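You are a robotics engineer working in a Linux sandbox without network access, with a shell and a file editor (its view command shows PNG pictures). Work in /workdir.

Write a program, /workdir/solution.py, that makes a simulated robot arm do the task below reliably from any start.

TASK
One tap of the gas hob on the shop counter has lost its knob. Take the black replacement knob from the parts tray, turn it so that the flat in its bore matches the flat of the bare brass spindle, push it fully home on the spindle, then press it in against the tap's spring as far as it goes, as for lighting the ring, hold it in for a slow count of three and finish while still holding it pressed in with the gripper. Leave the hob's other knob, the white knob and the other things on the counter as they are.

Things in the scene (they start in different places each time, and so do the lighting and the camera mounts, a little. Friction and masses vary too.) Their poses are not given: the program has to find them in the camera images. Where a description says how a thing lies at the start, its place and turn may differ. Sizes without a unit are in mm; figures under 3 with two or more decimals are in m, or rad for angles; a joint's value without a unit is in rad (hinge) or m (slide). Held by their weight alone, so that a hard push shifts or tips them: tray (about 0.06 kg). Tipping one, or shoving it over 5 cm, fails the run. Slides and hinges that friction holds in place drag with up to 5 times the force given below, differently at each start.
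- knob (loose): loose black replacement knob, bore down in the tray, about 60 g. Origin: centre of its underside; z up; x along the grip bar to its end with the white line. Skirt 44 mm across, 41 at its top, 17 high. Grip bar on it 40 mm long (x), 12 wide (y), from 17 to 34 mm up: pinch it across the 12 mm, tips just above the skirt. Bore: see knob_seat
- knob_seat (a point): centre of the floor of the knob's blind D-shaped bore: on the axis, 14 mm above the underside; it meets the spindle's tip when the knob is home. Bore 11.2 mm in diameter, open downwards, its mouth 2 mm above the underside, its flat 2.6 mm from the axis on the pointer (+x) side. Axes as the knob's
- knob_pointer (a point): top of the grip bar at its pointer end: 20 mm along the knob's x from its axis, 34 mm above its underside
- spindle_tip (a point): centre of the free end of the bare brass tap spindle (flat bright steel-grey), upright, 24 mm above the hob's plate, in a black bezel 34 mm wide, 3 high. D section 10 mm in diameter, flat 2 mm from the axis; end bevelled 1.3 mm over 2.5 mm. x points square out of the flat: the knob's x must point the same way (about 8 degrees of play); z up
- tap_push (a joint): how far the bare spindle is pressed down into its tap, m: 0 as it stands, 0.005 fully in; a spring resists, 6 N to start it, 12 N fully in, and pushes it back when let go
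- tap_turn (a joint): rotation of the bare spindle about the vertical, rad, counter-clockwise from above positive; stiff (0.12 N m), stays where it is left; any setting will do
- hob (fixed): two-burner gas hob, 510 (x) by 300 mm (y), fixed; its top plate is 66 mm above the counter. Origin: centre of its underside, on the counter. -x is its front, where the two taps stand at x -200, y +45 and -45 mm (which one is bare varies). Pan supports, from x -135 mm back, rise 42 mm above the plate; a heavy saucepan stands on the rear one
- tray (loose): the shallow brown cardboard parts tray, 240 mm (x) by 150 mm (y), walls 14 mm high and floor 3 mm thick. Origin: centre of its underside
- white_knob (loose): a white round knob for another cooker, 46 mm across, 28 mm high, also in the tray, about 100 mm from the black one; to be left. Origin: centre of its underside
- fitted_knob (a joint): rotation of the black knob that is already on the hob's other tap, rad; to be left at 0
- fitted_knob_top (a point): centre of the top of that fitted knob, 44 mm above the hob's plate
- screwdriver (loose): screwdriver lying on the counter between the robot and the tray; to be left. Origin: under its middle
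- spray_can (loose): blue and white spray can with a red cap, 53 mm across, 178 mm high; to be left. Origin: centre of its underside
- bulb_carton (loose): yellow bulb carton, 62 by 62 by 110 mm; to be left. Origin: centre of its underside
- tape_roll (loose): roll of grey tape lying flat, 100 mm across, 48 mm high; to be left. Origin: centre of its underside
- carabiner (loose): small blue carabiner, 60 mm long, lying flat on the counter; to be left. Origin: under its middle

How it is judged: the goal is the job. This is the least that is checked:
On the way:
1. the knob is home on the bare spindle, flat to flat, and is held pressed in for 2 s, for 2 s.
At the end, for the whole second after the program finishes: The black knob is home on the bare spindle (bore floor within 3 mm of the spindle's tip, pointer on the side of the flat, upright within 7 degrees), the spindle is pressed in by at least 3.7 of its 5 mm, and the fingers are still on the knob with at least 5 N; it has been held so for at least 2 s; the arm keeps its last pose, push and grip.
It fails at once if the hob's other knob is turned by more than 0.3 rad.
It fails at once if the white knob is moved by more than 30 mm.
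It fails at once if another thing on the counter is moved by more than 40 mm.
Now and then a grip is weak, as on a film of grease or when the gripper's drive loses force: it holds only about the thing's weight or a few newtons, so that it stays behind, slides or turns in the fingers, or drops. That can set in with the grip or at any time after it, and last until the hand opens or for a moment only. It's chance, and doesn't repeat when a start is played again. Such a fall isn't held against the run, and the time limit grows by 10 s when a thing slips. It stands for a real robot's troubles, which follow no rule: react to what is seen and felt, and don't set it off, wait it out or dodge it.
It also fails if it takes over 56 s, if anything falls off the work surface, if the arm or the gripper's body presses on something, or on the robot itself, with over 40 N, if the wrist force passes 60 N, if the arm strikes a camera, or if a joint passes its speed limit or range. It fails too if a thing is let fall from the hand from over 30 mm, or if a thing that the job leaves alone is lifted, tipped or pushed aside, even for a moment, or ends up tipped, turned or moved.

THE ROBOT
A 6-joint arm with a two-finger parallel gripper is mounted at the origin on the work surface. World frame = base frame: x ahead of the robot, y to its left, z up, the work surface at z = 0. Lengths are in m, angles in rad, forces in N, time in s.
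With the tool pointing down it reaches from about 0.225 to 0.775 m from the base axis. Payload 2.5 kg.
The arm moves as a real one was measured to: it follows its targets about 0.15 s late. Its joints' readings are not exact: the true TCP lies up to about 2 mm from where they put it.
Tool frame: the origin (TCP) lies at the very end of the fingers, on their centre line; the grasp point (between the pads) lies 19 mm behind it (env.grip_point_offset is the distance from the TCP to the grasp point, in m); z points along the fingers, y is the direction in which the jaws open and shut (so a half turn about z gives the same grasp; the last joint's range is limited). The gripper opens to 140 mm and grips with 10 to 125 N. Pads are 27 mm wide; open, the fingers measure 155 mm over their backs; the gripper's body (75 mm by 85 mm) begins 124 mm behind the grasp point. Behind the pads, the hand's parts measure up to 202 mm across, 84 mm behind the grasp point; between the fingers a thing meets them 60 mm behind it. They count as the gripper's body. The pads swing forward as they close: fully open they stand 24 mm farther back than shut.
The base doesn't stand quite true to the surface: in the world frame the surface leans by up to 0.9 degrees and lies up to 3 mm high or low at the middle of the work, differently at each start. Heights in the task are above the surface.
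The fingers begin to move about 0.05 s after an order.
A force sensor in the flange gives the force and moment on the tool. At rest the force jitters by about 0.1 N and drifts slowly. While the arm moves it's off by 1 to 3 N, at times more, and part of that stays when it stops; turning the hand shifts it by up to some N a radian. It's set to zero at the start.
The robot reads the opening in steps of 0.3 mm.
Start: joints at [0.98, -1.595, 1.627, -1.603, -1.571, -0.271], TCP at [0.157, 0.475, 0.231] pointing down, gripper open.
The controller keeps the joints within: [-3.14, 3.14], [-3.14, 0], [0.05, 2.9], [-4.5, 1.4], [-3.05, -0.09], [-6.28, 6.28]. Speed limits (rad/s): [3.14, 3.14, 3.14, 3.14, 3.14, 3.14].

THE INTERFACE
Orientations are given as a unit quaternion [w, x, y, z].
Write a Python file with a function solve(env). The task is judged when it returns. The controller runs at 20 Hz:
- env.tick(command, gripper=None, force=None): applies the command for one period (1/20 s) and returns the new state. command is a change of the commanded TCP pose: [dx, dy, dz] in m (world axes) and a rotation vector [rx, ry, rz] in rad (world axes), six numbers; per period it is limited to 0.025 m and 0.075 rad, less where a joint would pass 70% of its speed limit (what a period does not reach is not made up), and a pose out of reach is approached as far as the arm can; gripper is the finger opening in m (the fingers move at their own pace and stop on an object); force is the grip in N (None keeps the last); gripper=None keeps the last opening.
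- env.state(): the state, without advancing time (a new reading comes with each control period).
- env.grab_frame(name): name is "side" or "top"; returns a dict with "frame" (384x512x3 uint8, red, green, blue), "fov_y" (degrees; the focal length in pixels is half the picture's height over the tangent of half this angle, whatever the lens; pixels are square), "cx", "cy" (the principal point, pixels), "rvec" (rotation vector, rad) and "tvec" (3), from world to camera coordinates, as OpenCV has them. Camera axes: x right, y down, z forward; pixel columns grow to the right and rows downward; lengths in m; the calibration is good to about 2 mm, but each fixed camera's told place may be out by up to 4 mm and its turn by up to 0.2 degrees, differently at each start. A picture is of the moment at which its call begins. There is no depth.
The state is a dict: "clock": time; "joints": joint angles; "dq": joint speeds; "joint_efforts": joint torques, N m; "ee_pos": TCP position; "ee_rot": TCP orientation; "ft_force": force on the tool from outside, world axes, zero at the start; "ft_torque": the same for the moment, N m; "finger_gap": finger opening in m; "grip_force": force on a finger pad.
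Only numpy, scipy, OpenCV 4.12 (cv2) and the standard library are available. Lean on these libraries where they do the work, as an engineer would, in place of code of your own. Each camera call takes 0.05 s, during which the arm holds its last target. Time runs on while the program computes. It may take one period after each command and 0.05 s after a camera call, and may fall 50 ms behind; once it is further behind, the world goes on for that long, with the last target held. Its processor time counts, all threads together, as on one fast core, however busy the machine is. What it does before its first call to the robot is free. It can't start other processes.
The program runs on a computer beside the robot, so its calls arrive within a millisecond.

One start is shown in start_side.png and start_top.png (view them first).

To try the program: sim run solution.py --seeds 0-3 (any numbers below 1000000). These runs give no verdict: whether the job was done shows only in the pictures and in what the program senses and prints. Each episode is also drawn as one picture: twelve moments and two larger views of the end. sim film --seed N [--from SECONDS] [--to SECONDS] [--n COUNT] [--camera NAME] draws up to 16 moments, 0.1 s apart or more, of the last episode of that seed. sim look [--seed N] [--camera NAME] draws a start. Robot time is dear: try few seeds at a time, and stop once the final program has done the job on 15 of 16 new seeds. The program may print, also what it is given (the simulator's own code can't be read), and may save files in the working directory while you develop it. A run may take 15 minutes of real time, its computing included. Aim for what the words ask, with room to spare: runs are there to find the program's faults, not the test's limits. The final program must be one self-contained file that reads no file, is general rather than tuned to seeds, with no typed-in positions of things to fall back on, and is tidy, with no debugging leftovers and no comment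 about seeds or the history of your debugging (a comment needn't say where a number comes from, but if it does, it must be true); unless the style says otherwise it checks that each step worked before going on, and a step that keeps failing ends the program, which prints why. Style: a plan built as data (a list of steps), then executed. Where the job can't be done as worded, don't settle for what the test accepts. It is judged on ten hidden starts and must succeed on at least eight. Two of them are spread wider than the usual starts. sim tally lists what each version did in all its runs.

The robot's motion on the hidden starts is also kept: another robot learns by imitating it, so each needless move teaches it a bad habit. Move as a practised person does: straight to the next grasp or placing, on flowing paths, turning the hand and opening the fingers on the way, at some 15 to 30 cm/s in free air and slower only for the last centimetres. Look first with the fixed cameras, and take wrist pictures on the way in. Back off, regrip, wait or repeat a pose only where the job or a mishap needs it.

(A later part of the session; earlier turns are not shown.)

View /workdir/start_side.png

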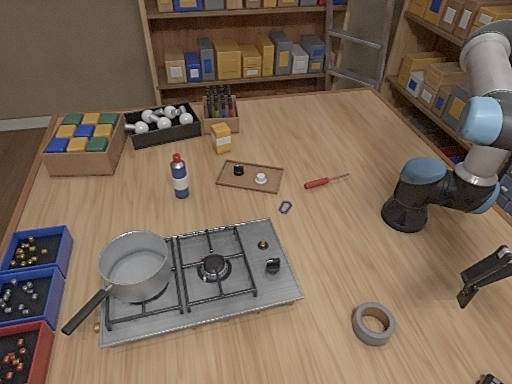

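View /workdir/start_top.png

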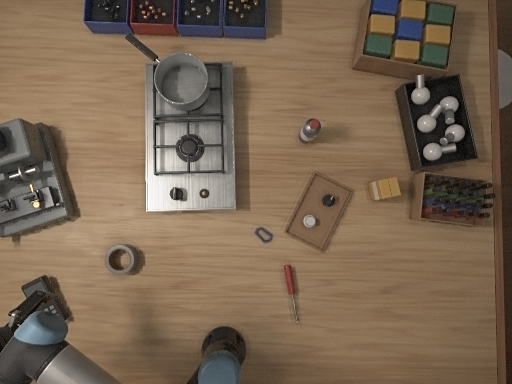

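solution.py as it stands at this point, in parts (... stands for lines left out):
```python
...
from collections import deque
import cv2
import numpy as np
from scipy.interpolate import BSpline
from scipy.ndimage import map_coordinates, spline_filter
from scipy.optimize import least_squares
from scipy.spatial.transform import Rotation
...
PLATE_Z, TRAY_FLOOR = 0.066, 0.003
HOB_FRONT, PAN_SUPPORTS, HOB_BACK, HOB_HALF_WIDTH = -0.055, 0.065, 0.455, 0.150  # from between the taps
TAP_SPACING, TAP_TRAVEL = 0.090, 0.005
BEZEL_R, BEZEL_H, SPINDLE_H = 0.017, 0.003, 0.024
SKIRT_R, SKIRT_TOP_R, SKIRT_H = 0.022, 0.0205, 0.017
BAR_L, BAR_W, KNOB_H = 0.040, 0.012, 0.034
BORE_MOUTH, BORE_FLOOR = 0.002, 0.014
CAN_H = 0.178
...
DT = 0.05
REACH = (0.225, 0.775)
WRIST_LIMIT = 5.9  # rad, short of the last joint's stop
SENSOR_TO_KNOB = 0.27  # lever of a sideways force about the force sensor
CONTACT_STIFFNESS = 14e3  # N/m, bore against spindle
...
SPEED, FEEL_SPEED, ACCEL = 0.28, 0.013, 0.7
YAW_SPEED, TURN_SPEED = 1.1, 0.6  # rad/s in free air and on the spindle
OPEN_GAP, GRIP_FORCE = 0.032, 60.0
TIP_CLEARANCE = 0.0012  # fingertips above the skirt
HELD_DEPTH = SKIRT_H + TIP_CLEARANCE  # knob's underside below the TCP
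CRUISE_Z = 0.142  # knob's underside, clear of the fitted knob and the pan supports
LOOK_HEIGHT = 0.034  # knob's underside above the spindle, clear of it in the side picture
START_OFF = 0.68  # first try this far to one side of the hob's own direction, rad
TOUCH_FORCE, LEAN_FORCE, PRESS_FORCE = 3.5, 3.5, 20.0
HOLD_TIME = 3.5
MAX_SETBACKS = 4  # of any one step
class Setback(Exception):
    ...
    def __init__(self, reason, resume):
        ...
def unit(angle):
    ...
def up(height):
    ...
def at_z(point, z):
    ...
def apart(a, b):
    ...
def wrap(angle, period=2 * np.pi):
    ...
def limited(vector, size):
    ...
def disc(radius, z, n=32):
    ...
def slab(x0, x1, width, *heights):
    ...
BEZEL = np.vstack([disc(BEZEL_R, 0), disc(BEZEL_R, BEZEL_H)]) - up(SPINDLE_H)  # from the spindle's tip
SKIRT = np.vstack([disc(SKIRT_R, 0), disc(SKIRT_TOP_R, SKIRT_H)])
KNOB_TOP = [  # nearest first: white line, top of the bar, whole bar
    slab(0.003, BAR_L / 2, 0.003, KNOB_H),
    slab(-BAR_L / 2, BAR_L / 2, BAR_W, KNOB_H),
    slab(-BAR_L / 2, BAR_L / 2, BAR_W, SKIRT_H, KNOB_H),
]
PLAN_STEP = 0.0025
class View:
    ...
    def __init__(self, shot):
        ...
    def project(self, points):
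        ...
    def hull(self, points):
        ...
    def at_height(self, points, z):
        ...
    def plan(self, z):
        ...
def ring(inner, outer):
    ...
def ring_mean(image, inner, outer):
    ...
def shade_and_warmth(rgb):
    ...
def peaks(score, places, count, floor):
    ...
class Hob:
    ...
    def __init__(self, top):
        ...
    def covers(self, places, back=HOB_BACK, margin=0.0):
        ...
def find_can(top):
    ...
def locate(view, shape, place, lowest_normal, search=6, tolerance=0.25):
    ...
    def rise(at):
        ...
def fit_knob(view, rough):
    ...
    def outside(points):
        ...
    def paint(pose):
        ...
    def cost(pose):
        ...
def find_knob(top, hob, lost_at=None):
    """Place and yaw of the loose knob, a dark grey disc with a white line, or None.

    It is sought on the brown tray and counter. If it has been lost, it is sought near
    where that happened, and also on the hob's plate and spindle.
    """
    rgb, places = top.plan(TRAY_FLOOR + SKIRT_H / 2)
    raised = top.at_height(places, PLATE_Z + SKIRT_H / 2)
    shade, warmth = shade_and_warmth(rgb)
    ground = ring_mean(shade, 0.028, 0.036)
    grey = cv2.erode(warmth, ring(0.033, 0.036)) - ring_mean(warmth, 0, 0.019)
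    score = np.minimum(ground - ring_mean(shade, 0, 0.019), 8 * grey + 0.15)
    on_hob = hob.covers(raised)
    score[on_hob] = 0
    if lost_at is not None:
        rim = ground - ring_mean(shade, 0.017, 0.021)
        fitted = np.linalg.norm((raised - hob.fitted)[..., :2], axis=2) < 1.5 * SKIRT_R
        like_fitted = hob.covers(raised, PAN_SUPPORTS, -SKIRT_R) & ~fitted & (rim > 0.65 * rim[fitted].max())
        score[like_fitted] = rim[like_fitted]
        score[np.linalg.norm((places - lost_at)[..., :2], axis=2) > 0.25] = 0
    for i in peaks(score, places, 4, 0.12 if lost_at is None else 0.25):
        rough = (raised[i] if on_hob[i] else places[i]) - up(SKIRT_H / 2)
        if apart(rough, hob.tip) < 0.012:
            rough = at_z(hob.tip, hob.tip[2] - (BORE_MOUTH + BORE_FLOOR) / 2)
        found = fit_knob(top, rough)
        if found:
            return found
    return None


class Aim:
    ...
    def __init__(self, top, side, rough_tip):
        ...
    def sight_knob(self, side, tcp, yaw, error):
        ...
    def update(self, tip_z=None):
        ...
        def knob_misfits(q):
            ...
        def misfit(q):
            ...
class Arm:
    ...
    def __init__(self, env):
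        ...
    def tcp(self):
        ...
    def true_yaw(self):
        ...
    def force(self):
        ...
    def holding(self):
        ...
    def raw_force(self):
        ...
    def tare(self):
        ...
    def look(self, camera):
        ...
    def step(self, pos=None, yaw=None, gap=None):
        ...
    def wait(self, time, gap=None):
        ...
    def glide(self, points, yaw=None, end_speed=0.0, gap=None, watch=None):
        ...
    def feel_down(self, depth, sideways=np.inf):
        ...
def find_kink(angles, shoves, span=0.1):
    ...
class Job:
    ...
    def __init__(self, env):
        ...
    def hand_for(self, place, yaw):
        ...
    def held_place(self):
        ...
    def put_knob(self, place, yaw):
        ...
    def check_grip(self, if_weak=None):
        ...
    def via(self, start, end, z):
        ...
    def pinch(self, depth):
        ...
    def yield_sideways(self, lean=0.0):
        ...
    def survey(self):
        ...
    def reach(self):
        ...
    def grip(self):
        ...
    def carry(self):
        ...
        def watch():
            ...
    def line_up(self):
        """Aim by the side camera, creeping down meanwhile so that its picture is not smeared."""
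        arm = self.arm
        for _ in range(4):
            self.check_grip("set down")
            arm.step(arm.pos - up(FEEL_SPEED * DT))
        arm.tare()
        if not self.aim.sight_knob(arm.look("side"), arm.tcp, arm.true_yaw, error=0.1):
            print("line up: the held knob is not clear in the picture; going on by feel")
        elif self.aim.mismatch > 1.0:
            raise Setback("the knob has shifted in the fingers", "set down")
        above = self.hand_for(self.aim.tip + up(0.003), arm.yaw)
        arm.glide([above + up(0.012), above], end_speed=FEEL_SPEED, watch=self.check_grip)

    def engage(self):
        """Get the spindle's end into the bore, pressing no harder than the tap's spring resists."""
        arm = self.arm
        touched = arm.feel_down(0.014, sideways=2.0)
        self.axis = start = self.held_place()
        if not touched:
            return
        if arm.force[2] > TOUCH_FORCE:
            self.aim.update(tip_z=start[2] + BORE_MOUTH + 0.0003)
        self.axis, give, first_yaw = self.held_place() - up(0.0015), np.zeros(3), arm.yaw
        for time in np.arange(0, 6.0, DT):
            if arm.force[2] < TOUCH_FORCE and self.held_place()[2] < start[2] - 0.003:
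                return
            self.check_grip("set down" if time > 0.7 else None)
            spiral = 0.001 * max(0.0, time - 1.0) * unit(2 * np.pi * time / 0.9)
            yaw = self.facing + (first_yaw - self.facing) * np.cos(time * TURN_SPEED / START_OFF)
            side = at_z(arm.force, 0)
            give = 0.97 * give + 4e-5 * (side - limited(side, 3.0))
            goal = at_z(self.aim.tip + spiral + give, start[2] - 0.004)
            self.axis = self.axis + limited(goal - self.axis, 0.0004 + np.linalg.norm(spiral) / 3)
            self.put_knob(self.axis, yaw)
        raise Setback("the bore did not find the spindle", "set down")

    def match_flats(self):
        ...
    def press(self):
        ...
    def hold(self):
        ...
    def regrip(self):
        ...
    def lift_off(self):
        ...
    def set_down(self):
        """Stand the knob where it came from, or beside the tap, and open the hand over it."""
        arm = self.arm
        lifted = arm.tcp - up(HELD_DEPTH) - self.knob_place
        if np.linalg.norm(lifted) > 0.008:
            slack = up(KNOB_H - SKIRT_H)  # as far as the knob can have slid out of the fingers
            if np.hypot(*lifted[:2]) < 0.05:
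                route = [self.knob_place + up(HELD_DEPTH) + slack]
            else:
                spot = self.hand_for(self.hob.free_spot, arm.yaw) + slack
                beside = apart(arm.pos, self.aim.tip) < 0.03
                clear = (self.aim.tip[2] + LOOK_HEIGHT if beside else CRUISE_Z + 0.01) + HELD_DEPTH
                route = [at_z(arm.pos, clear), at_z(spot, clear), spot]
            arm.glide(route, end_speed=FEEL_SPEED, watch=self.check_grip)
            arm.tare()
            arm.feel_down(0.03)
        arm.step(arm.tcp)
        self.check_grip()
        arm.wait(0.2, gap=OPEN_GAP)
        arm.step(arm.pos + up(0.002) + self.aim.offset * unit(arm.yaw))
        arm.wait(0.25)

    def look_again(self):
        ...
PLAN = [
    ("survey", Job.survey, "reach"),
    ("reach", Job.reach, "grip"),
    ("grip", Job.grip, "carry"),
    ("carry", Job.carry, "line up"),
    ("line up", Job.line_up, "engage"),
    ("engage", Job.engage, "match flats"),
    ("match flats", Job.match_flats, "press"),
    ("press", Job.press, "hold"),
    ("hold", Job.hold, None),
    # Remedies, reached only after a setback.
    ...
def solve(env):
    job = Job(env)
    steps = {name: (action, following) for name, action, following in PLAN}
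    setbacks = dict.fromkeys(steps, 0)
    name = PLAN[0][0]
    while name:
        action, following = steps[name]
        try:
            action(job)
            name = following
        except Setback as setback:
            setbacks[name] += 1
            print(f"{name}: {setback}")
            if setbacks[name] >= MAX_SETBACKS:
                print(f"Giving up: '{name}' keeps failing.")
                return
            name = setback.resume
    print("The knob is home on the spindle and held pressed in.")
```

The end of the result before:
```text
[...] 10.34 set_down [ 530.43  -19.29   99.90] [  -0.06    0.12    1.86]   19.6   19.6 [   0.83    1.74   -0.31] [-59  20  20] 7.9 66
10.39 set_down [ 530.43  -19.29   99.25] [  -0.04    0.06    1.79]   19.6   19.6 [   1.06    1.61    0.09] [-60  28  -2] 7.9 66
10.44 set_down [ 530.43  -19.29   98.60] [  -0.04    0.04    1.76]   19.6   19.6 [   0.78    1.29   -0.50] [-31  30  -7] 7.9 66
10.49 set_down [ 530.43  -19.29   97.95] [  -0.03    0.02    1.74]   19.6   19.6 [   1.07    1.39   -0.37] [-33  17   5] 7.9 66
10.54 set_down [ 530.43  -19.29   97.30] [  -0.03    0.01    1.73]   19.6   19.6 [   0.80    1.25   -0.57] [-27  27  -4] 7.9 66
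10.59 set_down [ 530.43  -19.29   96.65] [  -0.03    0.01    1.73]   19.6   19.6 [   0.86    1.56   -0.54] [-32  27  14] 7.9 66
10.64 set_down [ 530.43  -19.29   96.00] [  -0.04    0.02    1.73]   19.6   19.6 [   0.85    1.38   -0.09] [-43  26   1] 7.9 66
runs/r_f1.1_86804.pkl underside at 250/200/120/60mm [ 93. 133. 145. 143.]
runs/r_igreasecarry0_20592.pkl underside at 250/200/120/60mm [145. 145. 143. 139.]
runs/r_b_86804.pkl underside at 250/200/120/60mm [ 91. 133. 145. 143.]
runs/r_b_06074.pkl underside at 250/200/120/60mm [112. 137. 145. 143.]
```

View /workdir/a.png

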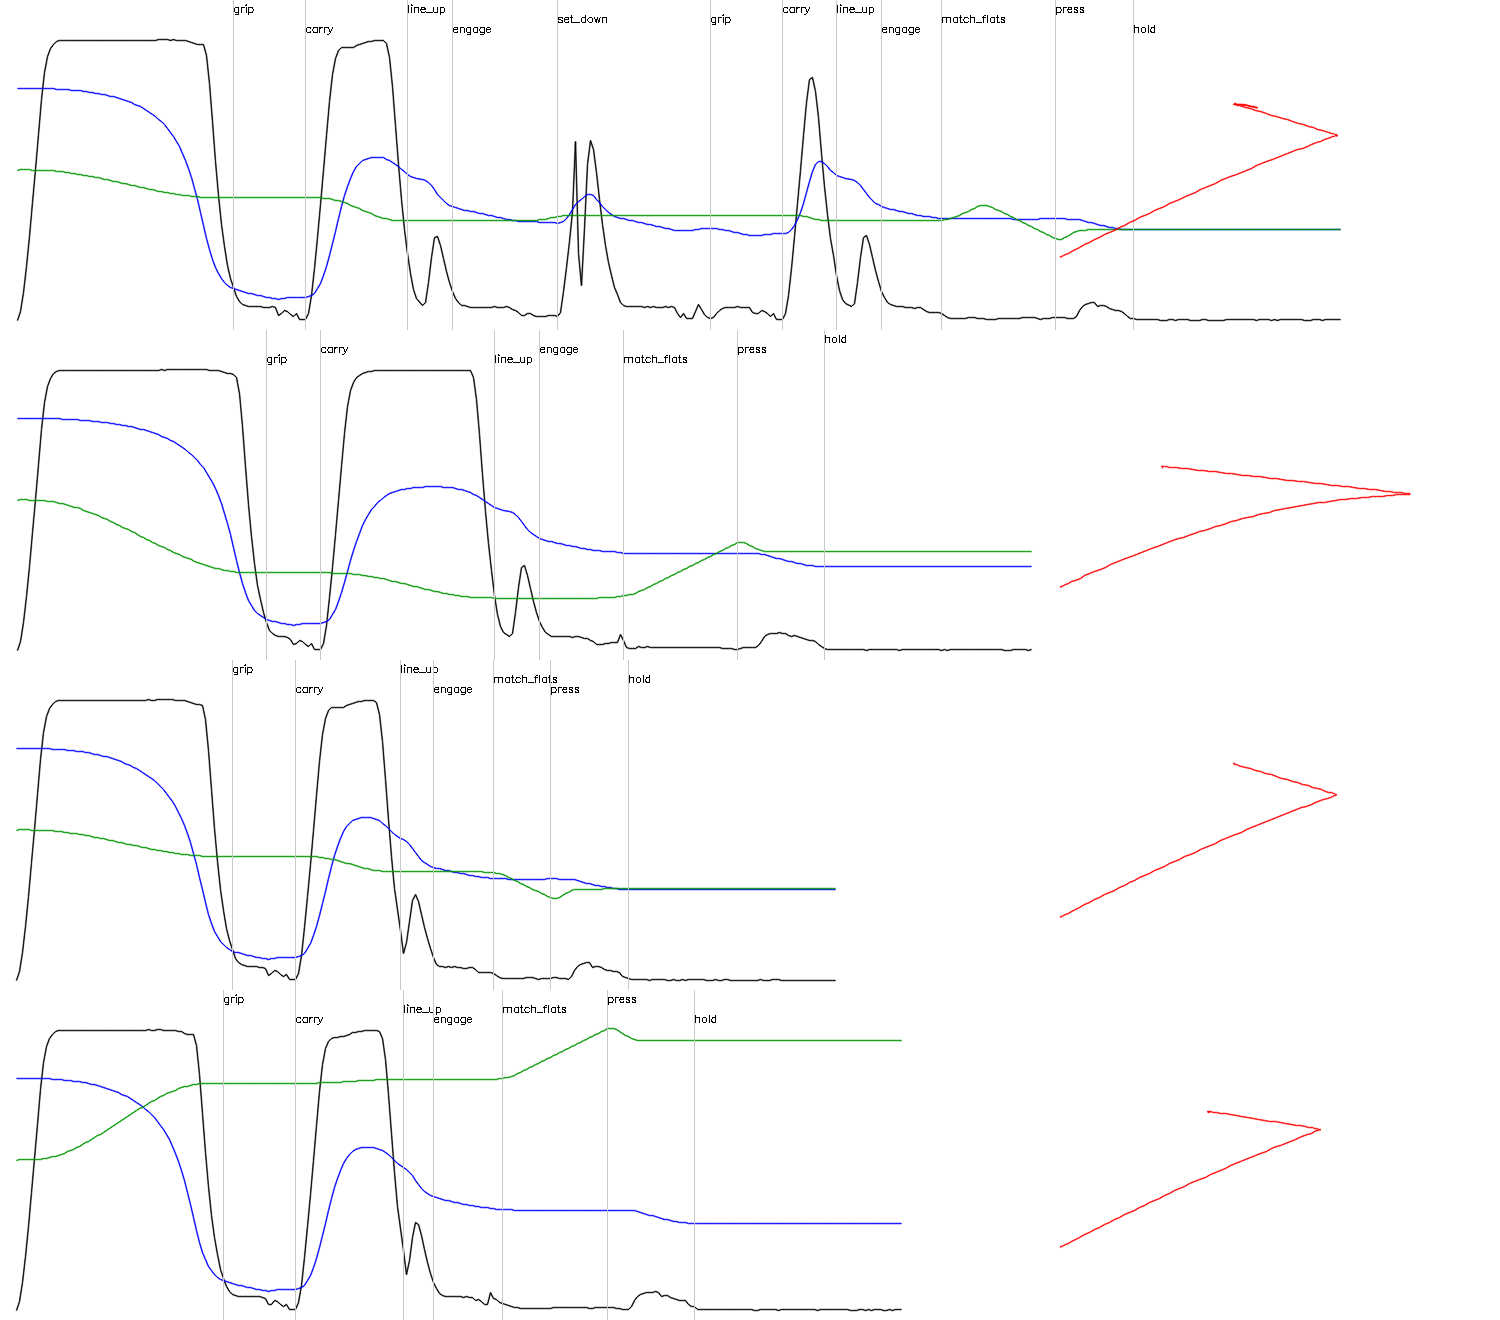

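```bash
cd /workdir; python3 - <<'E'
s=open('solution.py').read()
def rep(a,b):
    global s
    assert s.count(a)==1,a
    s=s.replace(a,b)
def between(a,b,new):
    global s
    i=s.index(a); j=s.index(b,i); s=s[:i]+new+s[j:]
rep('''    score[on_hob] = 0
    if lost_at is not None:
''','''    if lost_at is not None:
        score[on_hob] = 0
''')
rep('''        rough = (raised[i] if on_hob[i] else places[i]) - up(SKIRT_H / 2)
''','''        rough = (raised[i] if on_hob[i] else places[i]) - up(SKIRT_H / 2)
''')
rep("    on_hob = hob.covers(raised)\n","    on_hob = hob.covers(raised) & (lost_at is not None)\n")
rep("end_speed=FEEL_SPEED, watch=self.check_grip)\n\n    def engage","end_speed=FEEL_SPEED, watch=lambda: self.check_grip(\"set down\"))\n\n    def engage")
between('''        self.axis, give, first_yaw''','''        raise Setback("the bore did not''','''        centre, swing = start, arm.yaw - self.facing
        self.axis = start - up(0.0015)
        for time in np.arange(0, 6.0, DT):
            if arm.force[2] < TOUCH_FORCE and self.held_place()[2] < start[2] - 0.003:
                return
            self.check_grip("set down" if time > 0.7 else None)
            side = at_z(arm.force, 0)
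            if np.linalg.norm(side) > 4.0:  # more than friction: the spindle's end is caught in the bore
                centre = centre + 4.5e-5 * (side - limited(side, 3.0))
            else:
                centre = centre + limited(at_z(self.aim.tip - centre, 0), 0.0004)
            spiral = 0.001 * max(0.0, time - 1.0) * unit(2 * np.pi * time / 0.9)
            self.axis = at_z(centre + spiral, max(self.axis[2] - 0.0003, start[2] - 0.004))
            self.put_knob(self.axis, self.facing + swing * np.cos(time * TURN_SPEED / START_OFF))
''')
rep('''                beside = apart(arm.pos, self.aim.tip) < 0.03
                clear = (self.aim.tip[2] + LOOK_HEIGHT if beside else CRUISE_Z + 0.01) + HELD_DEPTH
''','''                clear = CRUISE_Z + HELD_DEPTH + 0.01
                if apart(arm.pos, self.aim.tip) < 0.03:
                    self.lift_off()
                    clear = arm.pos[2]
''')
rep('''    print("The knob is home on the spindle and held pressed in.")''','''    print(f"The knob is home, its flat matched at {np.degrees(wrap(job.flat_yaw)):.0f} degrees, "
          f"{1000 * (job.aim.tip[2] - job.held_place()[2]):.1f} mm below the spindle's resting tip, "
          f"and held in with {job.arm.force[2]:.0f} N.")''')
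open('solution.py','w').write(s)
E
cat solution.py; awk 'length>120' solution.py
```

```text
"""Fit the black knob on the hob's bare tap spindle, press it in and hold it there.

The top camera finds the tap and the knob. The side camera then sees the held knob
just above the tap, so that its calibration error cancels between the two. Neither
resolves the spindle's flat, which is found by feel: with only the spindle's end in
the bore, the knob is turned to where the flats stop pushing each other aside, and
only then is it pushed home.
"""
from collections import deque

import cv2
import numpy as np
from scipy.interpolate import BSpline
from scipy.ndimage import map_coordinates, spline_filter
from scipy.optimize import least_squares
from scipy.spatial.transform import Rotation

cv2.setNumThreads(1)

# The things, in m.
PLATE_Z, TRAY_FLOOR = 0.066, 0.003
HOB_FRONT, PAN_SUPPORTS, HOB_BACK, HOB_HALF_WIDTH = -0.055, 0.065, 0.455, 0.150  # from between the taps
TAP_SPACING, TAP_TRAVEL = 0.090, 0.005
BEZEL_R, BEZEL_H, SPINDLE_H = 0.017, 0.003, 0.024
SKIRT_R, SKIRT_TOP_R, SKIRT_H = 0.022, 0.0205, 0.017
BAR_L, BAR_W, KNOB_H = 0.040, 0.012, 0.034
BORE_MOUTH, BORE_FLOOR = 0.002, 0.014
CAN_H = 0.178

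# The robot.
DT = 0.05
REACH = (0.225, 0.775)
WRIST_LIMIT = 5.9  # rad, short of the last joint's stop
SENSOR_TO_KNOB = 0.27  # lever of a sideways force about the force sensor
CONTACT_STIFFNESS = 14e3  # N/m, bore against spindle

# The way of working.
SPEED, FEEL_SPEED, ACCEL = 0.28, 0.013, 0.7
YAW_SPEED, TURN_SPEED = 1.1, 0.6  # rad/s in free air and on the spindle
OPEN_GAP, GRIP_FORCE = 0.032, 60.0
TIP_CLEARANCE = 0.0012  # fingertips above the skirt
HELD_DEPTH = SKIRT_H + TIP_CLEARANCE  # knob's underside below the TCP
CRUISE_Z = 0.142  # knob's underside, clear of the fitted knob and the pan supports
LOOK_HEIGHT = 0.034  # knob's underside above the spindle, clear of it in the side picture
START_OFF = 0.68  # first try this far to one side of the hob's own direction, rad
TOUCH_FORCE, LEAN_FORCE, PRESS_FORCE = 3.5, 3.5, 20.0
HOLD_TIME = 3.5
MAX_SETBACKS = 4  # of any one step


class Setback(Exception):
    """A step did not work, and the plan goes on at the step named `resume`."""

    def __init__(self, reason, resume):
        super().__init__(reason)
        self.resume = resume


def unit(angle):
    return np.array([np.cos(angle), np.sin(angle), 0.0])


def up(height):
    return np.array([0.0, 0.0, height])


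def at_z(point, z):
    return np.array([point[0], point[1], z])


def apart(a, b):
    return np.hypot(*(a - b)[:2])


def wrap(angle, period=2 * np.pi):
    return (angle + period / 2) % period - period / 2


def limited(vector, size):
    return vector * min(1.0, size / (np.linalg.norm(vector) + 1e-12))


# ---------------------------------------------------------------- seeing

def disc(radius, z, n=32):
    angle = np.arange(n) * 2 * np.pi / n
    return np.c_[radius * np.cos(angle), radius * np.sin(angle), np.full(n, z)]


def slab(x0, x1, width, *heights):
    return np.array([[x, y, z] for x in (x0, x1) for y in (-width / 2, width / 2) for z in heights])


BEZEL = np.vstack([disc(BEZEL_R, 0), disc(BEZEL_R, BEZEL_H)]) - up(SPINDLE_H)  # from the spindle's tip
SKIRT = np.vstack([disc(SKIRT_R, 0), disc(SKIRT_TOP_R, SKIRT_H)])
KNOB_TOP = [  # nearest first: white line, top of the bar, whole bar
    slab(0.003, BAR_L / 2, 0.003, KNOB_H),
    slab(-BAR_L / 2, BAR_L / 2, BAR_W, KNOB_H),
    slab(-BAR_L / 2, BAR_L / 2, BAR_W, SKIRT_H, KNOB_H),
]
PLAN_STEP = 0.0025


class View:
    """A camera's picture with its projection."""

    def __init__(self, shot):
        self.rgb = shot["frame"].astype(np.float32)
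        self.focal = self.rgb.shape[0] / 2 / np.tan(np.radians(shot["fov_y"]) / 2)
        self.centre = np.array([shot["cx"], shot["cy"]])
        self.rot = Rotation.from_rotvec(np.array(shot["rvec"])).as_matrix()
        self.pos = -self.rot.T @ np.array(shot["tvec"])

    def project(self, points):
        seen = (points - self.pos) @ self.rot.T
        return self.focal * seen[..., :2] / seen[..., 2:] + self.centre

    def hull(self, points):
        uv = self.project(points)
        return uv[cv2.convexHull(uv.astype(np.float32), returnPoints=False)[:, 0]]

    def at_height(self, points, z):
        """Where the lines of sight through the points are at height z."""
        ray = points - self.pos
        return self.pos + ray * (z - self.pos[2]) / ray[..., 2:]

    def plan(self, z):
        """The work area at height z as a plan: its colours and their places."""
        x, y = np.meshgrid(np.arange(0.1, 1.0, PLAN_STEP), np.arange(-0.7, 0.7, PLAN_STEP), indexing="ij")
        places = np.dstack([x, y, np.full_like(x, z)])
        uv = self.project(places).astype(np.float32)
        return cv2.remap(self.rgb, uv, None, cv2.INTER_LINEAR, borderMode=cv2.BORDER_REPLICATE), places


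def ring(inner, outer):
    n = int(outer / PLAN_STEP)
    radius = np.hypot(*np.mgrid[-n:n + 1, -n:n + 1]) * PLAN_STEP
    return ((radius >= inner) & (radius <= outer)).astype(np.uint8)


def ring_mean(image, inner, outer):
    kernel = ring(inner, outer).astype(np.float32)
    return cv2.filter2D(image, -1, kernel / kernel.sum())


def shade_and_warmth(rgb):
    total = rgb.sum(axis=2) + 15
    return np.log(total), (rgb[..., 0] - rgb[..., 2]) / total


def peaks(score, places, count, floor):
    """Indices of the strongest local maxima within the arm's reach."""
    radius = np.hypot(places[..., 0], places[..., 1])
    best = (score >= cv2.dilate(score, np.ones((13, 13), np.uint8))) & (score > floor)
    found = np.argwhere(best & (radius > REACH[0]) & (radius < REACH[1] + 0.03))
    return sorted(map(tuple, found), key=lambda i: -score[i])[:count]


class Hob:
    """The hob's rough pose, from its taps: a dark ring and a dark disc on bare steel."""

    def __init__(self, top):
        rgb, places = top.plan(PLATE_Z + BEZEL_H)
        shade, warmth = shade_and_warmth(rgb)
        steel = ring_mean(np.abs(warmth), 0.030, 0.036) < 0.11
        bezel = (cv2.erode(shade, ring(0.021, 0.024)) - cv2.dilate(shade, ring(0.011, 0.014))) * steel
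        knob = (cv2.erode(shade, ring(0.033, 0.036)) - ring_mean(shade, 0, 0.019)) * steel
        brass = ring_mean(shade, 0, 0.006) - ring_mean(shade, 0.011, 0.014)
        knobs = peaks(knob, places, 8, 0.08)
        pairs = [(bezel[i] + brass[i] + knob[j], i, j) for i in peaks(bezel, places, 8, 0.08) for j in knobs
                 if abs(apart(places[i], places[j]) - TAP_SPACING) < 0.020]
        if not pairs:
            raise Setback("the hob's taps are not to be seen", "survey")
        _, i, j = max(pairs)
        self.tip = at_z(places[i], PLATE_Z + SPINDLE_H)
        self.fitted = top.at_height(places[j], PLATE_Z + SKIRT_H)
        self.middle = at_z((self.tip + self.fitted) / 2, PLATE_Z)
        outward = at_z(self.tip - self.fitted, 0) / apart(self.tip, self.fitted)
        self.yaw = wrap(np.arctan2(outward[1], outward[0]) + np.pi / 2, np.pi)
        self.free_spot = at_z(self.tip + 0.060 * outward, PLATE_Z)

    def covers(self, places, back=HOB_BACK, margin=0.0):
        """Whether places lie within `margin` of the hob, taken as far as `back` behind its taps."""
        behind = (places - self.middle) @ unit(self.yaw)
        aside = (places - self.middle) @ unit(self.yaw + np.pi / 2)
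        return (behind > HOB_FRONT - margin) & (behind < back + margin) & (np.abs(aside) < HOB_HALF_WIDTH + margin)


def find_can(top):
    """Place of the spray can's red cap, the one tall thing near the hand's way; None if unseen."""
    rgb, places = top.plan(CAN_H)
    red = (rgb[..., 0] - 2 * rgb[..., 1] + rgb[..., 2]) / (rgb.sum(axis=2) + 30)
    score = ring_mean(red, 0, 0.010) - cv2.dilate(red, ring(0.025, 0.028))
    i = np.unravel_index(score.argmax(), score.shape)
    return places[i] if score[i] > 0.08 else None


def locate(view, shape, place, lowest_normal, search=6, tolerance=0.25):
    """Pixel at which the origin of a dark convex shape, expected at `place`, is really seen.

    Only the part of its outline is used whose normals point down the picture by more
    than `lowest_normal`. Returns None if the outline is not there.
    """
    hull = view.hull(shape + place)
    hull = np.vstack([hull, hull[0]])
    run = np.r_[0, np.cumsum(np.linalg.norm(np.diff(hull, axis=0), axis=1))]
    even = np.linspace(0, run[-1], 64, endpoint=False)
    rim = np.c_[np.interp(even, run, hull[:, 0]), np.interp(even, run, hull[:, 1])]
    normal = (np.roll(rim, -1, axis=0) - np.roll(rim, 1, axis=0))[:, ::-1] * [1, -1]
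    normal /= np.linalg.norm(normal, axis=1, keepdims=True)
    rim, normal = rim[normal[:, 1] > lowest_normal], normal[normal[:, 1] > lowest_normal]
    middle, half = np.round(rim.mean(axis=0)), 24
    spline = spline_filter(cv2.getRectSubPix(view.rgb, (2 * half + 1,) * 2, tuple(middle)).mean(axis=2))

    def rise(at):
        ends = np.stack([at + normal / 2, at - normal / 2]) - middle + half
        outer, inner = map_coordinates(spline, [ends[..., 1], ends[..., 0]], prefilter=False)
        return outer - inner

    shifts = np.mgrid[-search:search + 0.1:0.5, -search:search + 0.1:0.5].reshape(2, -1).T
    shift = shifts[np.sqrt(rise(rim + shifts[:, None]).clip(0)).mean(axis=1).argmax()]
    steps = np.linspace(-1.2, 1.2, 49)
    model = np.c_[normal, np.ones(len(rim))]  # the outline may shift, and swell with the exposure
    for _ in range(2):
        slope = rise(rim + shift + steps[:, None, None] * normal)
        edge, strength = steps[slope.argmax(axis=0)], slope.max(axis=0)
        if np.median(strength) < 7:
            return None
        weight = (strength / np.median(strength)).clip(0, 1)
        fit = least_squares(lambda q: weight * (model @ q - edge), np.zeros(3), loss="soft_l1", f_scale=0.1)
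        shift = shift + fit.x[:2]
    return view.project(place) + shift if np.median(np.abs(fit.fun)) < tolerance else None


def fit_knob(view, rough):
    """Place and yaw of a knob standing near `rough`, or None: its outline gives the one, its line the other."""
    pixel = locate(view, SKIRT, rough, -1.1, search=3, tolerance=0.4)
    if pixel is None:
        return None
    place = view.at_height(view.pos + np.r_[pixel - view.centre, view.focal] @ view.rot, rough[2])
    uv = np.mgrid[-10:11, -10:11].reshape(2, -1).T + np.round(view.project(place + up(SKIRT_H)))

    def outside(points):
        hull = view.hull(points)
        normal = (np.roll(hull, -1, axis=0) - hull)[:, ::-1] * [1, -1]
        normal /= np.linalg.norm(normal, axis=1, keepdims=True)
        return (uv @ normal.T - (hull * normal).sum(axis=1)).max(axis=1)

    uv = uv[outside(SKIRT + place) < -1.0]
    grey = map_coordinates(view.rgb.mean(axis=2), uv.T[::-1], order=0, mode="nearest")

    def paint(pose):
        """Best grey levels of line, bar top, bar and skirt, and the misfit, for a pose in mm, mm and rad."""
        turn = Rotation.from_rotvec(up(pose[2])).as_matrix()
        free, shares = 1.0, []
        for part in KNOB_TOP:
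            cover = 0.5 - 0.5 * np.tanh(outside(part @ turn.T + place + at_z(pose / 1000, 0)) / 0.45)
            shares.append(free * cover)
            free = free * (1 - cover)
        model = np.column_stack(shares + [free])
        levels = np.linalg.lstsq(model, grey, rcond=None)[0]
        return levels, np.r_[model @ levels - grey, 8 * pose[:2]]

    def cost(pose):
        (line, bar, *_), misfit = paint(pose)
        return misfit @ misfit if line > 1.25 * bar + 10 else np.inf

    guesses = sorted((np.array([0, 0, yaw]) for yaw in np.radians(np.arange(0, 360, 15))), key=cost)
    fits = [least_squares(lambda p: paint(p)[1], guess, x_scale=[1, 1, 0.1], ftol=1e-2).x for guess in guesses[:3]]
    pose = min(fits, key=cost)
    return None if np.isinf(cost(pose)) else (place + at_z(pose / 1000, 0), wrap(pose[2]))


def find_knob(top, hob, lost_at=None):
    """Place and yaw of the loose knob, a dark grey disc with a white line, or None.

    It is sought on the brown tray and counter. If it has been lost, it is sought near
    where that happened, and also on the hob's plate and spindle.
    """
    rgb, places = top.plan(TRAY_FLOOR + SKIRT_H / 2)
    raised = top.at_height(places, PLATE_Z + SKIRT_H / 2)
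    shade, warmth = shade_and_warmth(rgb)
    ground = ring_mean(shade, 0.028, 0.036)
    grey = cv2.erode(warmth, ring(0.033, 0.036)) - ring_mean(warmth, 0, 0.019)
    score = np.minimum(ground - ring_mean(shade, 0, 0.019), 8 * grey + 0.15)
    on_hob = hob.covers(raised) & (lost_at is not None)
    if lost_at is not None:
        score[on_hob] = 0
        rim = ground - ring_mean(shade, 0.017, 0.021)
        fitted = np.linalg.norm((raised - hob.fitted)[..., :2], axis=2) < 1.5 * SKIRT_R
        like_fitted = hob.covers(raised, PAN_SUPPORTS, -SKIRT_R) & ~fitted & (rim > 0.65 * rim[fitted].max())
        score[like_fitted] = rim[like_fitted]
        score[np.linalg.norm((places - lost_at)[..., :2], axis=2) > 0.25] = 0
    for i in peaks(score, places, 4, 0.12 if lost_at is None else 0.25):
        rough = (raised[i] if on_hob[i] else places[i]) - up(SKIRT_H / 2)
        if apart(rough, hob.tip) < 0.012:
            rough = at_z(hob.tip, hob.tip[2] - (BORE_MOUTH + BORE_FLOOR) / 2)
        found = fit_knob(top, rough)
        if found:
            return found
    return None


class Aim:
    """Least-squares estimate of the spindle's tip and of the knob's offset along its bar in the hand."""

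    def __init__(self, top, side, rough_tip):
        self.top, self.side, self.rough_tip = top, side, rough_tip
        self.tip, self.offset = rough_tip, 0.0
        self.sightings, self.mismatch = [], 0.0
        self.top_pixel = locate(top, BEZEL, rough_tip, -1.1, search=2)
        self.side_pixel = locate(side, BEZEL, rough_tip, -0.92)
        if self.top_pixel is None:
            raise Setback("the bare tap's bezel is not clear in the picture", "survey")
        self.update()

    def sight_knob(self, side, tcp, yaw, error):
        """Add a side picture of the held knob, good to `error` pixels. False if it shows no knob."""
        pixel = locate(side, SKIRT, tcp - up(HELD_DEPTH), -0.3)
        if pixel is not None:
            self.sightings.append((tcp - up(HELD_DEPTH), yaw, pixel, error))
            self.update()
        return pixel is not None

    def update(self, tip_z=None):
        """Solve again, with the tip's height if that has been felt."""
        def knob_misfits(q):
            return [self.side.project(place + q[3] / 1000 * unit(yaw)) + q[4:] - pixel
                    for place, yaw, pixel, _ in self.sightings]

        def misfit(q):
            """q: the tip's shift and the knob's offset in mm, the side camera's error in pixels."""
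            tip = self.rough_tip + q[:3] / 1000
            terms = [self.top.project(tip) - self.top_pixel, q[2:] / [2.5, 3.5, 1.5, 1.5]]
            terms += [miss / error for miss, (*_, error) in zip(knob_misfits(q), self.sightings)]
            if self.side_pixel is not None:
                terms.append((self.side.project(tip) + q[4:] - self.side_pixel) / 0.1)
< truncated lines 338-435 >
...shove bends sharply upwards, once that is past; else None."""
    inner = (angles >= angles[0] + span) & (angles <= angles[-1] - span)
    at = angles[inner]
    bend = np.interp(at - span, angles, shoves) + np.interp(at + span, angles, shoves) - 2 * shoves[inner]
    if len(at) > 1 and bend.max() > 0.00025 and bend[-1] < bend.max():
        return at[bend.argmax()]
    return None


class Job:
    """What is known of the scene, and the steps that the plan is made of."""

    def __init__(self, env):
        self.arm = Arm(env)
        self.hob = self.can = self.aim = None
        self.knob_place = self.knob_yaw = None  # where the knob stands, or last stood
        self.caution = 0.009  # height above the skirt from which the fingers creep
        self.lost_at = None  # where the hand was when it lost the knob
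        self.flat_yaw = None
        self.faltered = False  # whether the grip has been weak since the fingers closed
        self.facing = None  # the hob's yaw, in the same turn as the hand's
        self.sweep = 1.2  # how far beyond that the flat is sought, rad
        self.axis = None  # commanded place of the knob's underside while it is on the spindle

    # Helpers

    def hand_for(self, place, yaw):
        """The TCP position that puts the held knob's underside at `place`."""
        return place + up(HELD_DEPTH) - self.aim.offset * unit(yaw)

    def held_place(self):
        return self.arm.tcp - up(HELD_DEPTH) + self.aim.offset * unit(self.arm.true_yaw)

    def put_knob(self, place, yaw):
        self.arm.step(self.hand_for(place, yaw), yaw)

    def check_grip(self, if_weak=None):
        """Raise if the knob is gone, or if the grip has been weak and a remedy is named."""
        if self.arm.state["finger_gap"] < BAR_W / 3:
            raise Setback("the knob is not between the fingers", "look again")
        self.faltered |= self.arm.state["grip_force"] < GRIP_FORCE / 3
        if self.faltered and if_weak:
            raise Setback("the grip has gone weak", if_weak)

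    def via(self, start, end, z):
        """A guide point midway, moved out from the robot's base and away from the spray can."""
        point = at_z((start + end) / 2, 0)
        point *= max(1.0, (REACH[0] + 0.13) / np.linalg.norm(point))
        if self.can is not None:
            line = np.linspace(start, end, 30)
            nearest = min(line, key=lambda p: apart(p, self.can))
            gap = apart(nearest, self.can)
            point += at_z(nearest - self.can, 0) / gap * 2 * max(0.0, 0.13 - gap)
        return at_z(point, z)

    def pinch(self, depth):
        """Lower the open fingertips to the knob's skirt and close them on the bar just above it."""
        arm = self.arm
        arm.tare()
        if not arm.feel_down(depth):
            raise Setback("the fingers did not find the knob's skirt", "look again")
        arm.step(at_z(arm.pos, arm.tcp[2] + TIP_CLEARANCE + 0.0004))
        arm.wait(0.1)
        arm.wait(0.25, gap=0.0)
        self.faltered = False

    def yield_sideways(self, lean=0.0):
        """Let the knob give way to the spindle, while leaning its flat on it with `lean` N."""
        error = at_z(self.arm.force, 0) - lean * unit(self.arm.true_yaw)
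        self.axis = self.axis + limited(4.5e-5 * error, 0.0004)
        return self.axis + limited(5e-5 * error, 0.0005)

    # Steps

    def survey(self):
        top, side = self.arm.look("top"), self.arm.look("side")
        self.hob, self.can = Hob(top), find_can(top)
        self.aim = Aim(top, side, self.hob.tip)
        found = find_knob(top, self.hob)
        if not found:
            raise Setback("the black knob is not to be seen", "survey")
        self.knob_place, self.knob_yaw = found

    def reach(self):
        arm = self.arm
        arm.yaw = self.knob_yaw - wrap(self.knob_yaw - arm.yaw, np.pi)  # from here on, the pointer's yaw
        above = self.knob_place + up(SKIRT_H + self.caution)
        arm.glide([self.via(arm.pos, above, arm.pos[2]), at_z(above, 0.2), above + up(0.06), above],
                  self.knob_yaw, FEEL_SPEED, OPEN_GAP)

    def grip(self):
        arm = self.arm
        self.pinch(arm.pos[2] - self.knob_place[2] - 0.002)
        if not arm.holding:
            raise Setback("the fingers did not close across the bar", "look again")
        self.knob_place = arm.pos - up(HELD_DEPTH)
        self.facing = arm.yaw - wrap(arm.yaw - self.hob.yaw)
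        if apart(self.knob_place, self.aim.tip) < 0.012 and self.knob_place[2] < self.aim.tip[2] - 0.006:
            self.aim.offset = (self.aim.tip - arm.tcp) @ unit(arm.yaw)
            self.axis = self.held_place()
            raise Setback("the knob has fallen onto the spindle", "match flats")
        self.check_grip("set down")
        self.aim.sightings.clear()
        self.aim.sight_knob(arm.look("side"), arm.tcp, arm.true_yaw, error=0.4)

    def carry(self):
        arm = self.arm
        yaw = self.facing + np.copysign(START_OFF, arm.yaw - self.facing)
        over = self.hand_for(self.aim.tip + up(LOOK_HEIGHT), yaw)
        cruise = CRUISE_Z + HELD_DEPTH
        points = [at_z(arm.pos, cruise - 0.01), self.via(arm.pos, over, cruise + 0.01), at_z(over, cruise), over]

        def watch():
            self.check_grip("set down" if apart(arm.pos, self.knob_place) < 0.03 else None)

        arm.glide(points, yaw, 0.03, watch=watch)

    def line_up(self):
        """Aim by the side camera, creeping down meanwhile so that its picture is not smeared."""
        arm = self.arm
        for _ in range(4):
            self.check_grip("set down")
            arm.step(arm.pos - up(FEEL_SPEED * DT))
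        arm.tare()
        if not self.aim.sight_knob(arm.look("side"), arm.tcp, arm.true_yaw, error=0.1):
            print("line up: the held knob is not clear in the picture; going on by feel")
        elif self.aim.mismatch > 1.0:
            raise Setback("the knob has shifted in the fingers", "set down")
        above = self.hand_for(self.aim.tip + up(0.003), arm.yaw)
        arm.glide([above + up(0.012), above], end_speed=FEEL_SPEED, watch=lambda: self.check_grip("set down"))

    def engage(self):
        """Get the spindle's end into the bore, pressing no harder than the tap's spring resists."""
        arm = self.arm
        touched = arm.feel_down(0.014, sideways=2.0)
        self.axis = start = self.held_place()
        if not touched:
            return
        if arm.force[2] > TOUCH_FORCE:
            self.aim.update(tip_z=start[2] + BORE_MOUTH + 0.0003)
        centre, swing = start, arm.yaw - self.facing
        self.axis = start - up(0.0015)
        for time in np.arange(0, 6.0, DT):
            if arm.force[2] < TOUCH_FORCE and self.held_place()[2] < start[2] - 0.003:
                return
            self.check_grip("set down" if time > 0.7 else None)
            side = at_z(arm.force, 0)
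            if np.linalg.norm(side) > 4.0:  # more than friction: the spindle's end is caught in the bore
                centre = centre + 4.5e-5 * (side - limited(side, 3.0))
            else:
                centre = centre + limited(at_z(self.aim.tip - centre, 0), 0.0004)
            spiral = 0.001 * max(0.0, time - 1.0) * unit(2 * np.pi * time / 0.9)
            self.axis = at_z(centre + spiral, max(self.axis[2] - 0.0003, start[2] - 0.004))
            self.put_knob(self.axis, self.facing + swing * np.cos(time * TURN_SPEED / START_OFF))
        raise Setback("the bore did not find the spindle", "set down")

    def match_flats(self):
        """Turn until the bore's flat lies on the spindle's.

        Out of line, a corner of the spindle shoves the knob towards its pointer. With the
        bore's flat leaning on the spindle, that shove is a V over the angle, with its kink
        at the match. A steep climb without a kink means that the match lies the other way.
        """
        arm = self.arm
        sense, may_reverse = 1 if arm.yaw < self.facing else -1, True
        turns, shoves = [], []
        travel, last, rate, leaning, settled = 0.0, self.held_place(), 0.0, False, 0
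        for _ in range(round(12 / DT)):
            self.check_grip("regrip")
            if sense * (arm.yaw - self.facing) > self.sweep or -sense * arm.state["joints"][5] > WRIST_LIMIT:
                break
            if leaning:
                rate += np.clip(sense * TURN_SPEED - rate, -0.3, 0.3)
            self.put_knob(self.yield_sideways(LEAN_FORCE), arm.yaw + rate * DT)
            place, pointer = self.held_place(), unit(arm.true_yaw)
            travel, last = travel + (place - last) @ pointer, place
            if abs(travel) > 0.005:
                raise Setback("the knob slides in the fingers", "regrip")
            if leaning or arm.force @ pointer > LEAN_FORCE / 3:
                leaning, settled = True, settled + 1
            if settled < 4 or (turns and sense * arm.true_yaw <= turns[-1]):
                continue
            turns.append(sense * arm.true_yaw)
            shoves.append(travel + arm.force @ pointer / CONTACT_STIFFNESS)
            kink = find_kink(np.array(turns), np.array(shoves))
            if kink is not None:
                self.flat_yaw = sense * kink
                return
            if may_reverse and 0.16 < turns[-1] - turns[0] < 0.3 and shoves[-1] - shoves[0] > 0.0005:
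                sense, may_reverse, turns, shoves, settled = -sense, False, [], [], -2
        self.sweep += 1.0
        raise Setback("the flats did not match in this sweep", "regrip")

    def press(self):
        """Settle on the matched yaw, push the knob home and go on until the tap is fully in."""
        arm = self.arm
        firm = 0
        for _ in range(round(5 / DT)):
            self.check_grip("regrip matched")
            if abs(arm.true_yaw - self.flat_yaw) < 0.12:
                self.axis = self.axis - up(np.clip((PRESS_FORCE - arm.force[2]) * 4.5e-5, -0.0003, 0.0009))
            self.put_knob(self.yield_sideways(), arm.yaw + np.clip(self.flat_yaw - arm.yaw, -0.04, 0.04))
            firm = firm + 1 if arm.force[2] > PRESS_FORCE - 3 else 0
            if firm == 2:
                break
        short = self.held_place()[2] - (self.aim.tip[2] - BORE_FLOOR - TAP_TRAVEL)
        if firm < 2 or short > 0.007:
            raise Setback("the knob did not go fully in", "lift off")

    def hold(self):
        arm = self.arm
        for _ in range(round(HOLD_TIME / DT)):
            error = PRESS_FORCE - arm.force[2]
            arm.step(arm.pos - up(2e-5 * (error - np.clip(error, -4, 4))))
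            self.check_grip("regrip matched")
            if arm.force[2] < PRESS_FORCE - 6:
                raise Setback("the push on the knob gave way", "press")

    # Remedies

    def regrip(self):
        """Open and close again on the knob, which the spindle holds meanwhile."""
        arm = self.arm
        rise = TAP_TRAVEL + 0.003 if arm.force[2] > 5 else 0.001
        arm.wait(0.1, gap=OPEN_GAP)
        slid = (self.aim.tip - self.held_place()) @ unit(arm.yaw)
        arm.glide([arm.pos + slid * unit(arm.yaw) + up(rise)])
        arm.wait(0.3)
        self.pinch(0.018)
        self.axis = self.held_place()

    def lift_off(self):
        arm = self.arm
        arm.glide([at_z(arm.pos, self.aim.tip[2] + LOOK_HEIGHT + HELD_DEPTH)], watch=self.check_grip)
        del self.aim.sightings[1:]

    def set_down(self):
        """Stand the knob where it came from, or beside the tap, and open the hand over it."""
        arm = self.arm
        lifted = arm.tcp - up(HELD_DEPTH) - self.knob_place
        if np.linalg.norm(lifted) > 0.008:
            slack = up(KNOB_H - SKIRT_H)  # as far as the knob can have slid out of the fingers
            if np.hypot(*lifted[:2]) < 0.05:
                route = [self.knob_place + up(HELD_DEPTH) + slack]
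            else:
                spot = self.hand_for(self.hob.free_spot, arm.yaw) + slack
                clear = CRUISE_Z + HELD_DEPTH + 0.01
                if apart(arm.pos, self.aim.tip) < 0.03:
                    self.lift_off()
                    clear = arm.pos[2]
                route = [at_z(arm.pos, clear), at_z(spot, clear), spot]
            arm.glide(route, end_speed=FEEL_SPEED, watch=self.check_grip)
            arm.tare()
            arm.feel_down(0.03)
        arm.step(arm.tcp)
        self.check_grip()
        arm.wait(0.2, gap=OPEN_GAP)
        arm.step(arm.pos + up(0.002) + self.aim.offset * unit(arm.yaw))
        arm.wait(0.25)

    def look_again(self):
        """Swing the open hand out of the top camera's way and find where the knob now stands."""
        arm = self.arm
        bearing = np.arctan2(arm.pos[1], arm.pos[0])
        if self.lost_at is None:
            self.lost_at = arm.tcp
        camera = np.arctan2(self.aim.top.pos[1], self.aim.top.pos[0])
        aside = at_z(0.38 * unit(np.clip(bearing + 0.7 * np.sign(bearing - camera), -1.2, 1.2)), 0.23)
        arm.glide([at_z(arm.pos, 0.23), self.via(arm.pos, aside, 0.23), aside], gap=OPEN_GAP)
        found = find_knob(arm.look("top"), self.hob, self.lost_at)
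        if not found:
            raise Setback("the knob is not to be seen standing upright and in the open", "look again")
        self.knob_place, self.knob_yaw = found
        by_edge = self.knob_place[2] < PLATE_Z / 2 and self.hob.covers(self.knob_place, margin=0.045)
        self.caution, self.lost_at = PLATE_Z - 0.01 if by_edge else 0.022, None


# Each row: a step's name, what it does, and the step that follows when it has worked.
PLAN = [
    ("survey", Job.survey, "reach"),
    ("reach", Job.reach, "grip"),
    ("grip", Job.grip, "carry"),
    ("carry", Job.carry, "line up"),
    ("line up", Job.line_up, "engage"),
    ("engage", Job.engage, "match flats"),
    ("match flats", Job.match_flats, "press"),
    ("press", Job.press, "hold"),
    ("hold", Job.hold, None),
    # Remedies, reached only after a setback.
    ("regrip", Job.regrip, "match flats"),
    ("regrip matched", Job.regrip, "press"),
    ("lift off", Job.lift_off, "line up"),
    ("set down", Job.set_down, "grip"),
    ("look again", Job.look_again, "reach"),
]


def solve(env):
    job = Job(env)
    steps = {name: (action, following) for name, action, following in PLAN}
    setbacks = dict.fromkeys(steps, 0)
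    name = PLAN[0][0]
    while name:
        action, following = steps[name]
        try:
            action(job)
            name = following
        except Setback as setback:
            setbacks[name] += 1
            print(f"{name}: {setback}")
            if setbacks[name] >= MAX_SETBACKS:
                print(f"Giving up: '{name}' keeps failing.")
                return
            name = setback.resume
    print(f"The knob is home, its flat matched at {np.degrees(wrap(job.flat_yaw)):.0f} degrees, "
          f"{1000 * (job.aim.tip[2] - job.held_place()[2]):.1f} mm below the spindle's resting tip, "
          f"and held in with {job.arm.force[2]:.0f} N.")
```

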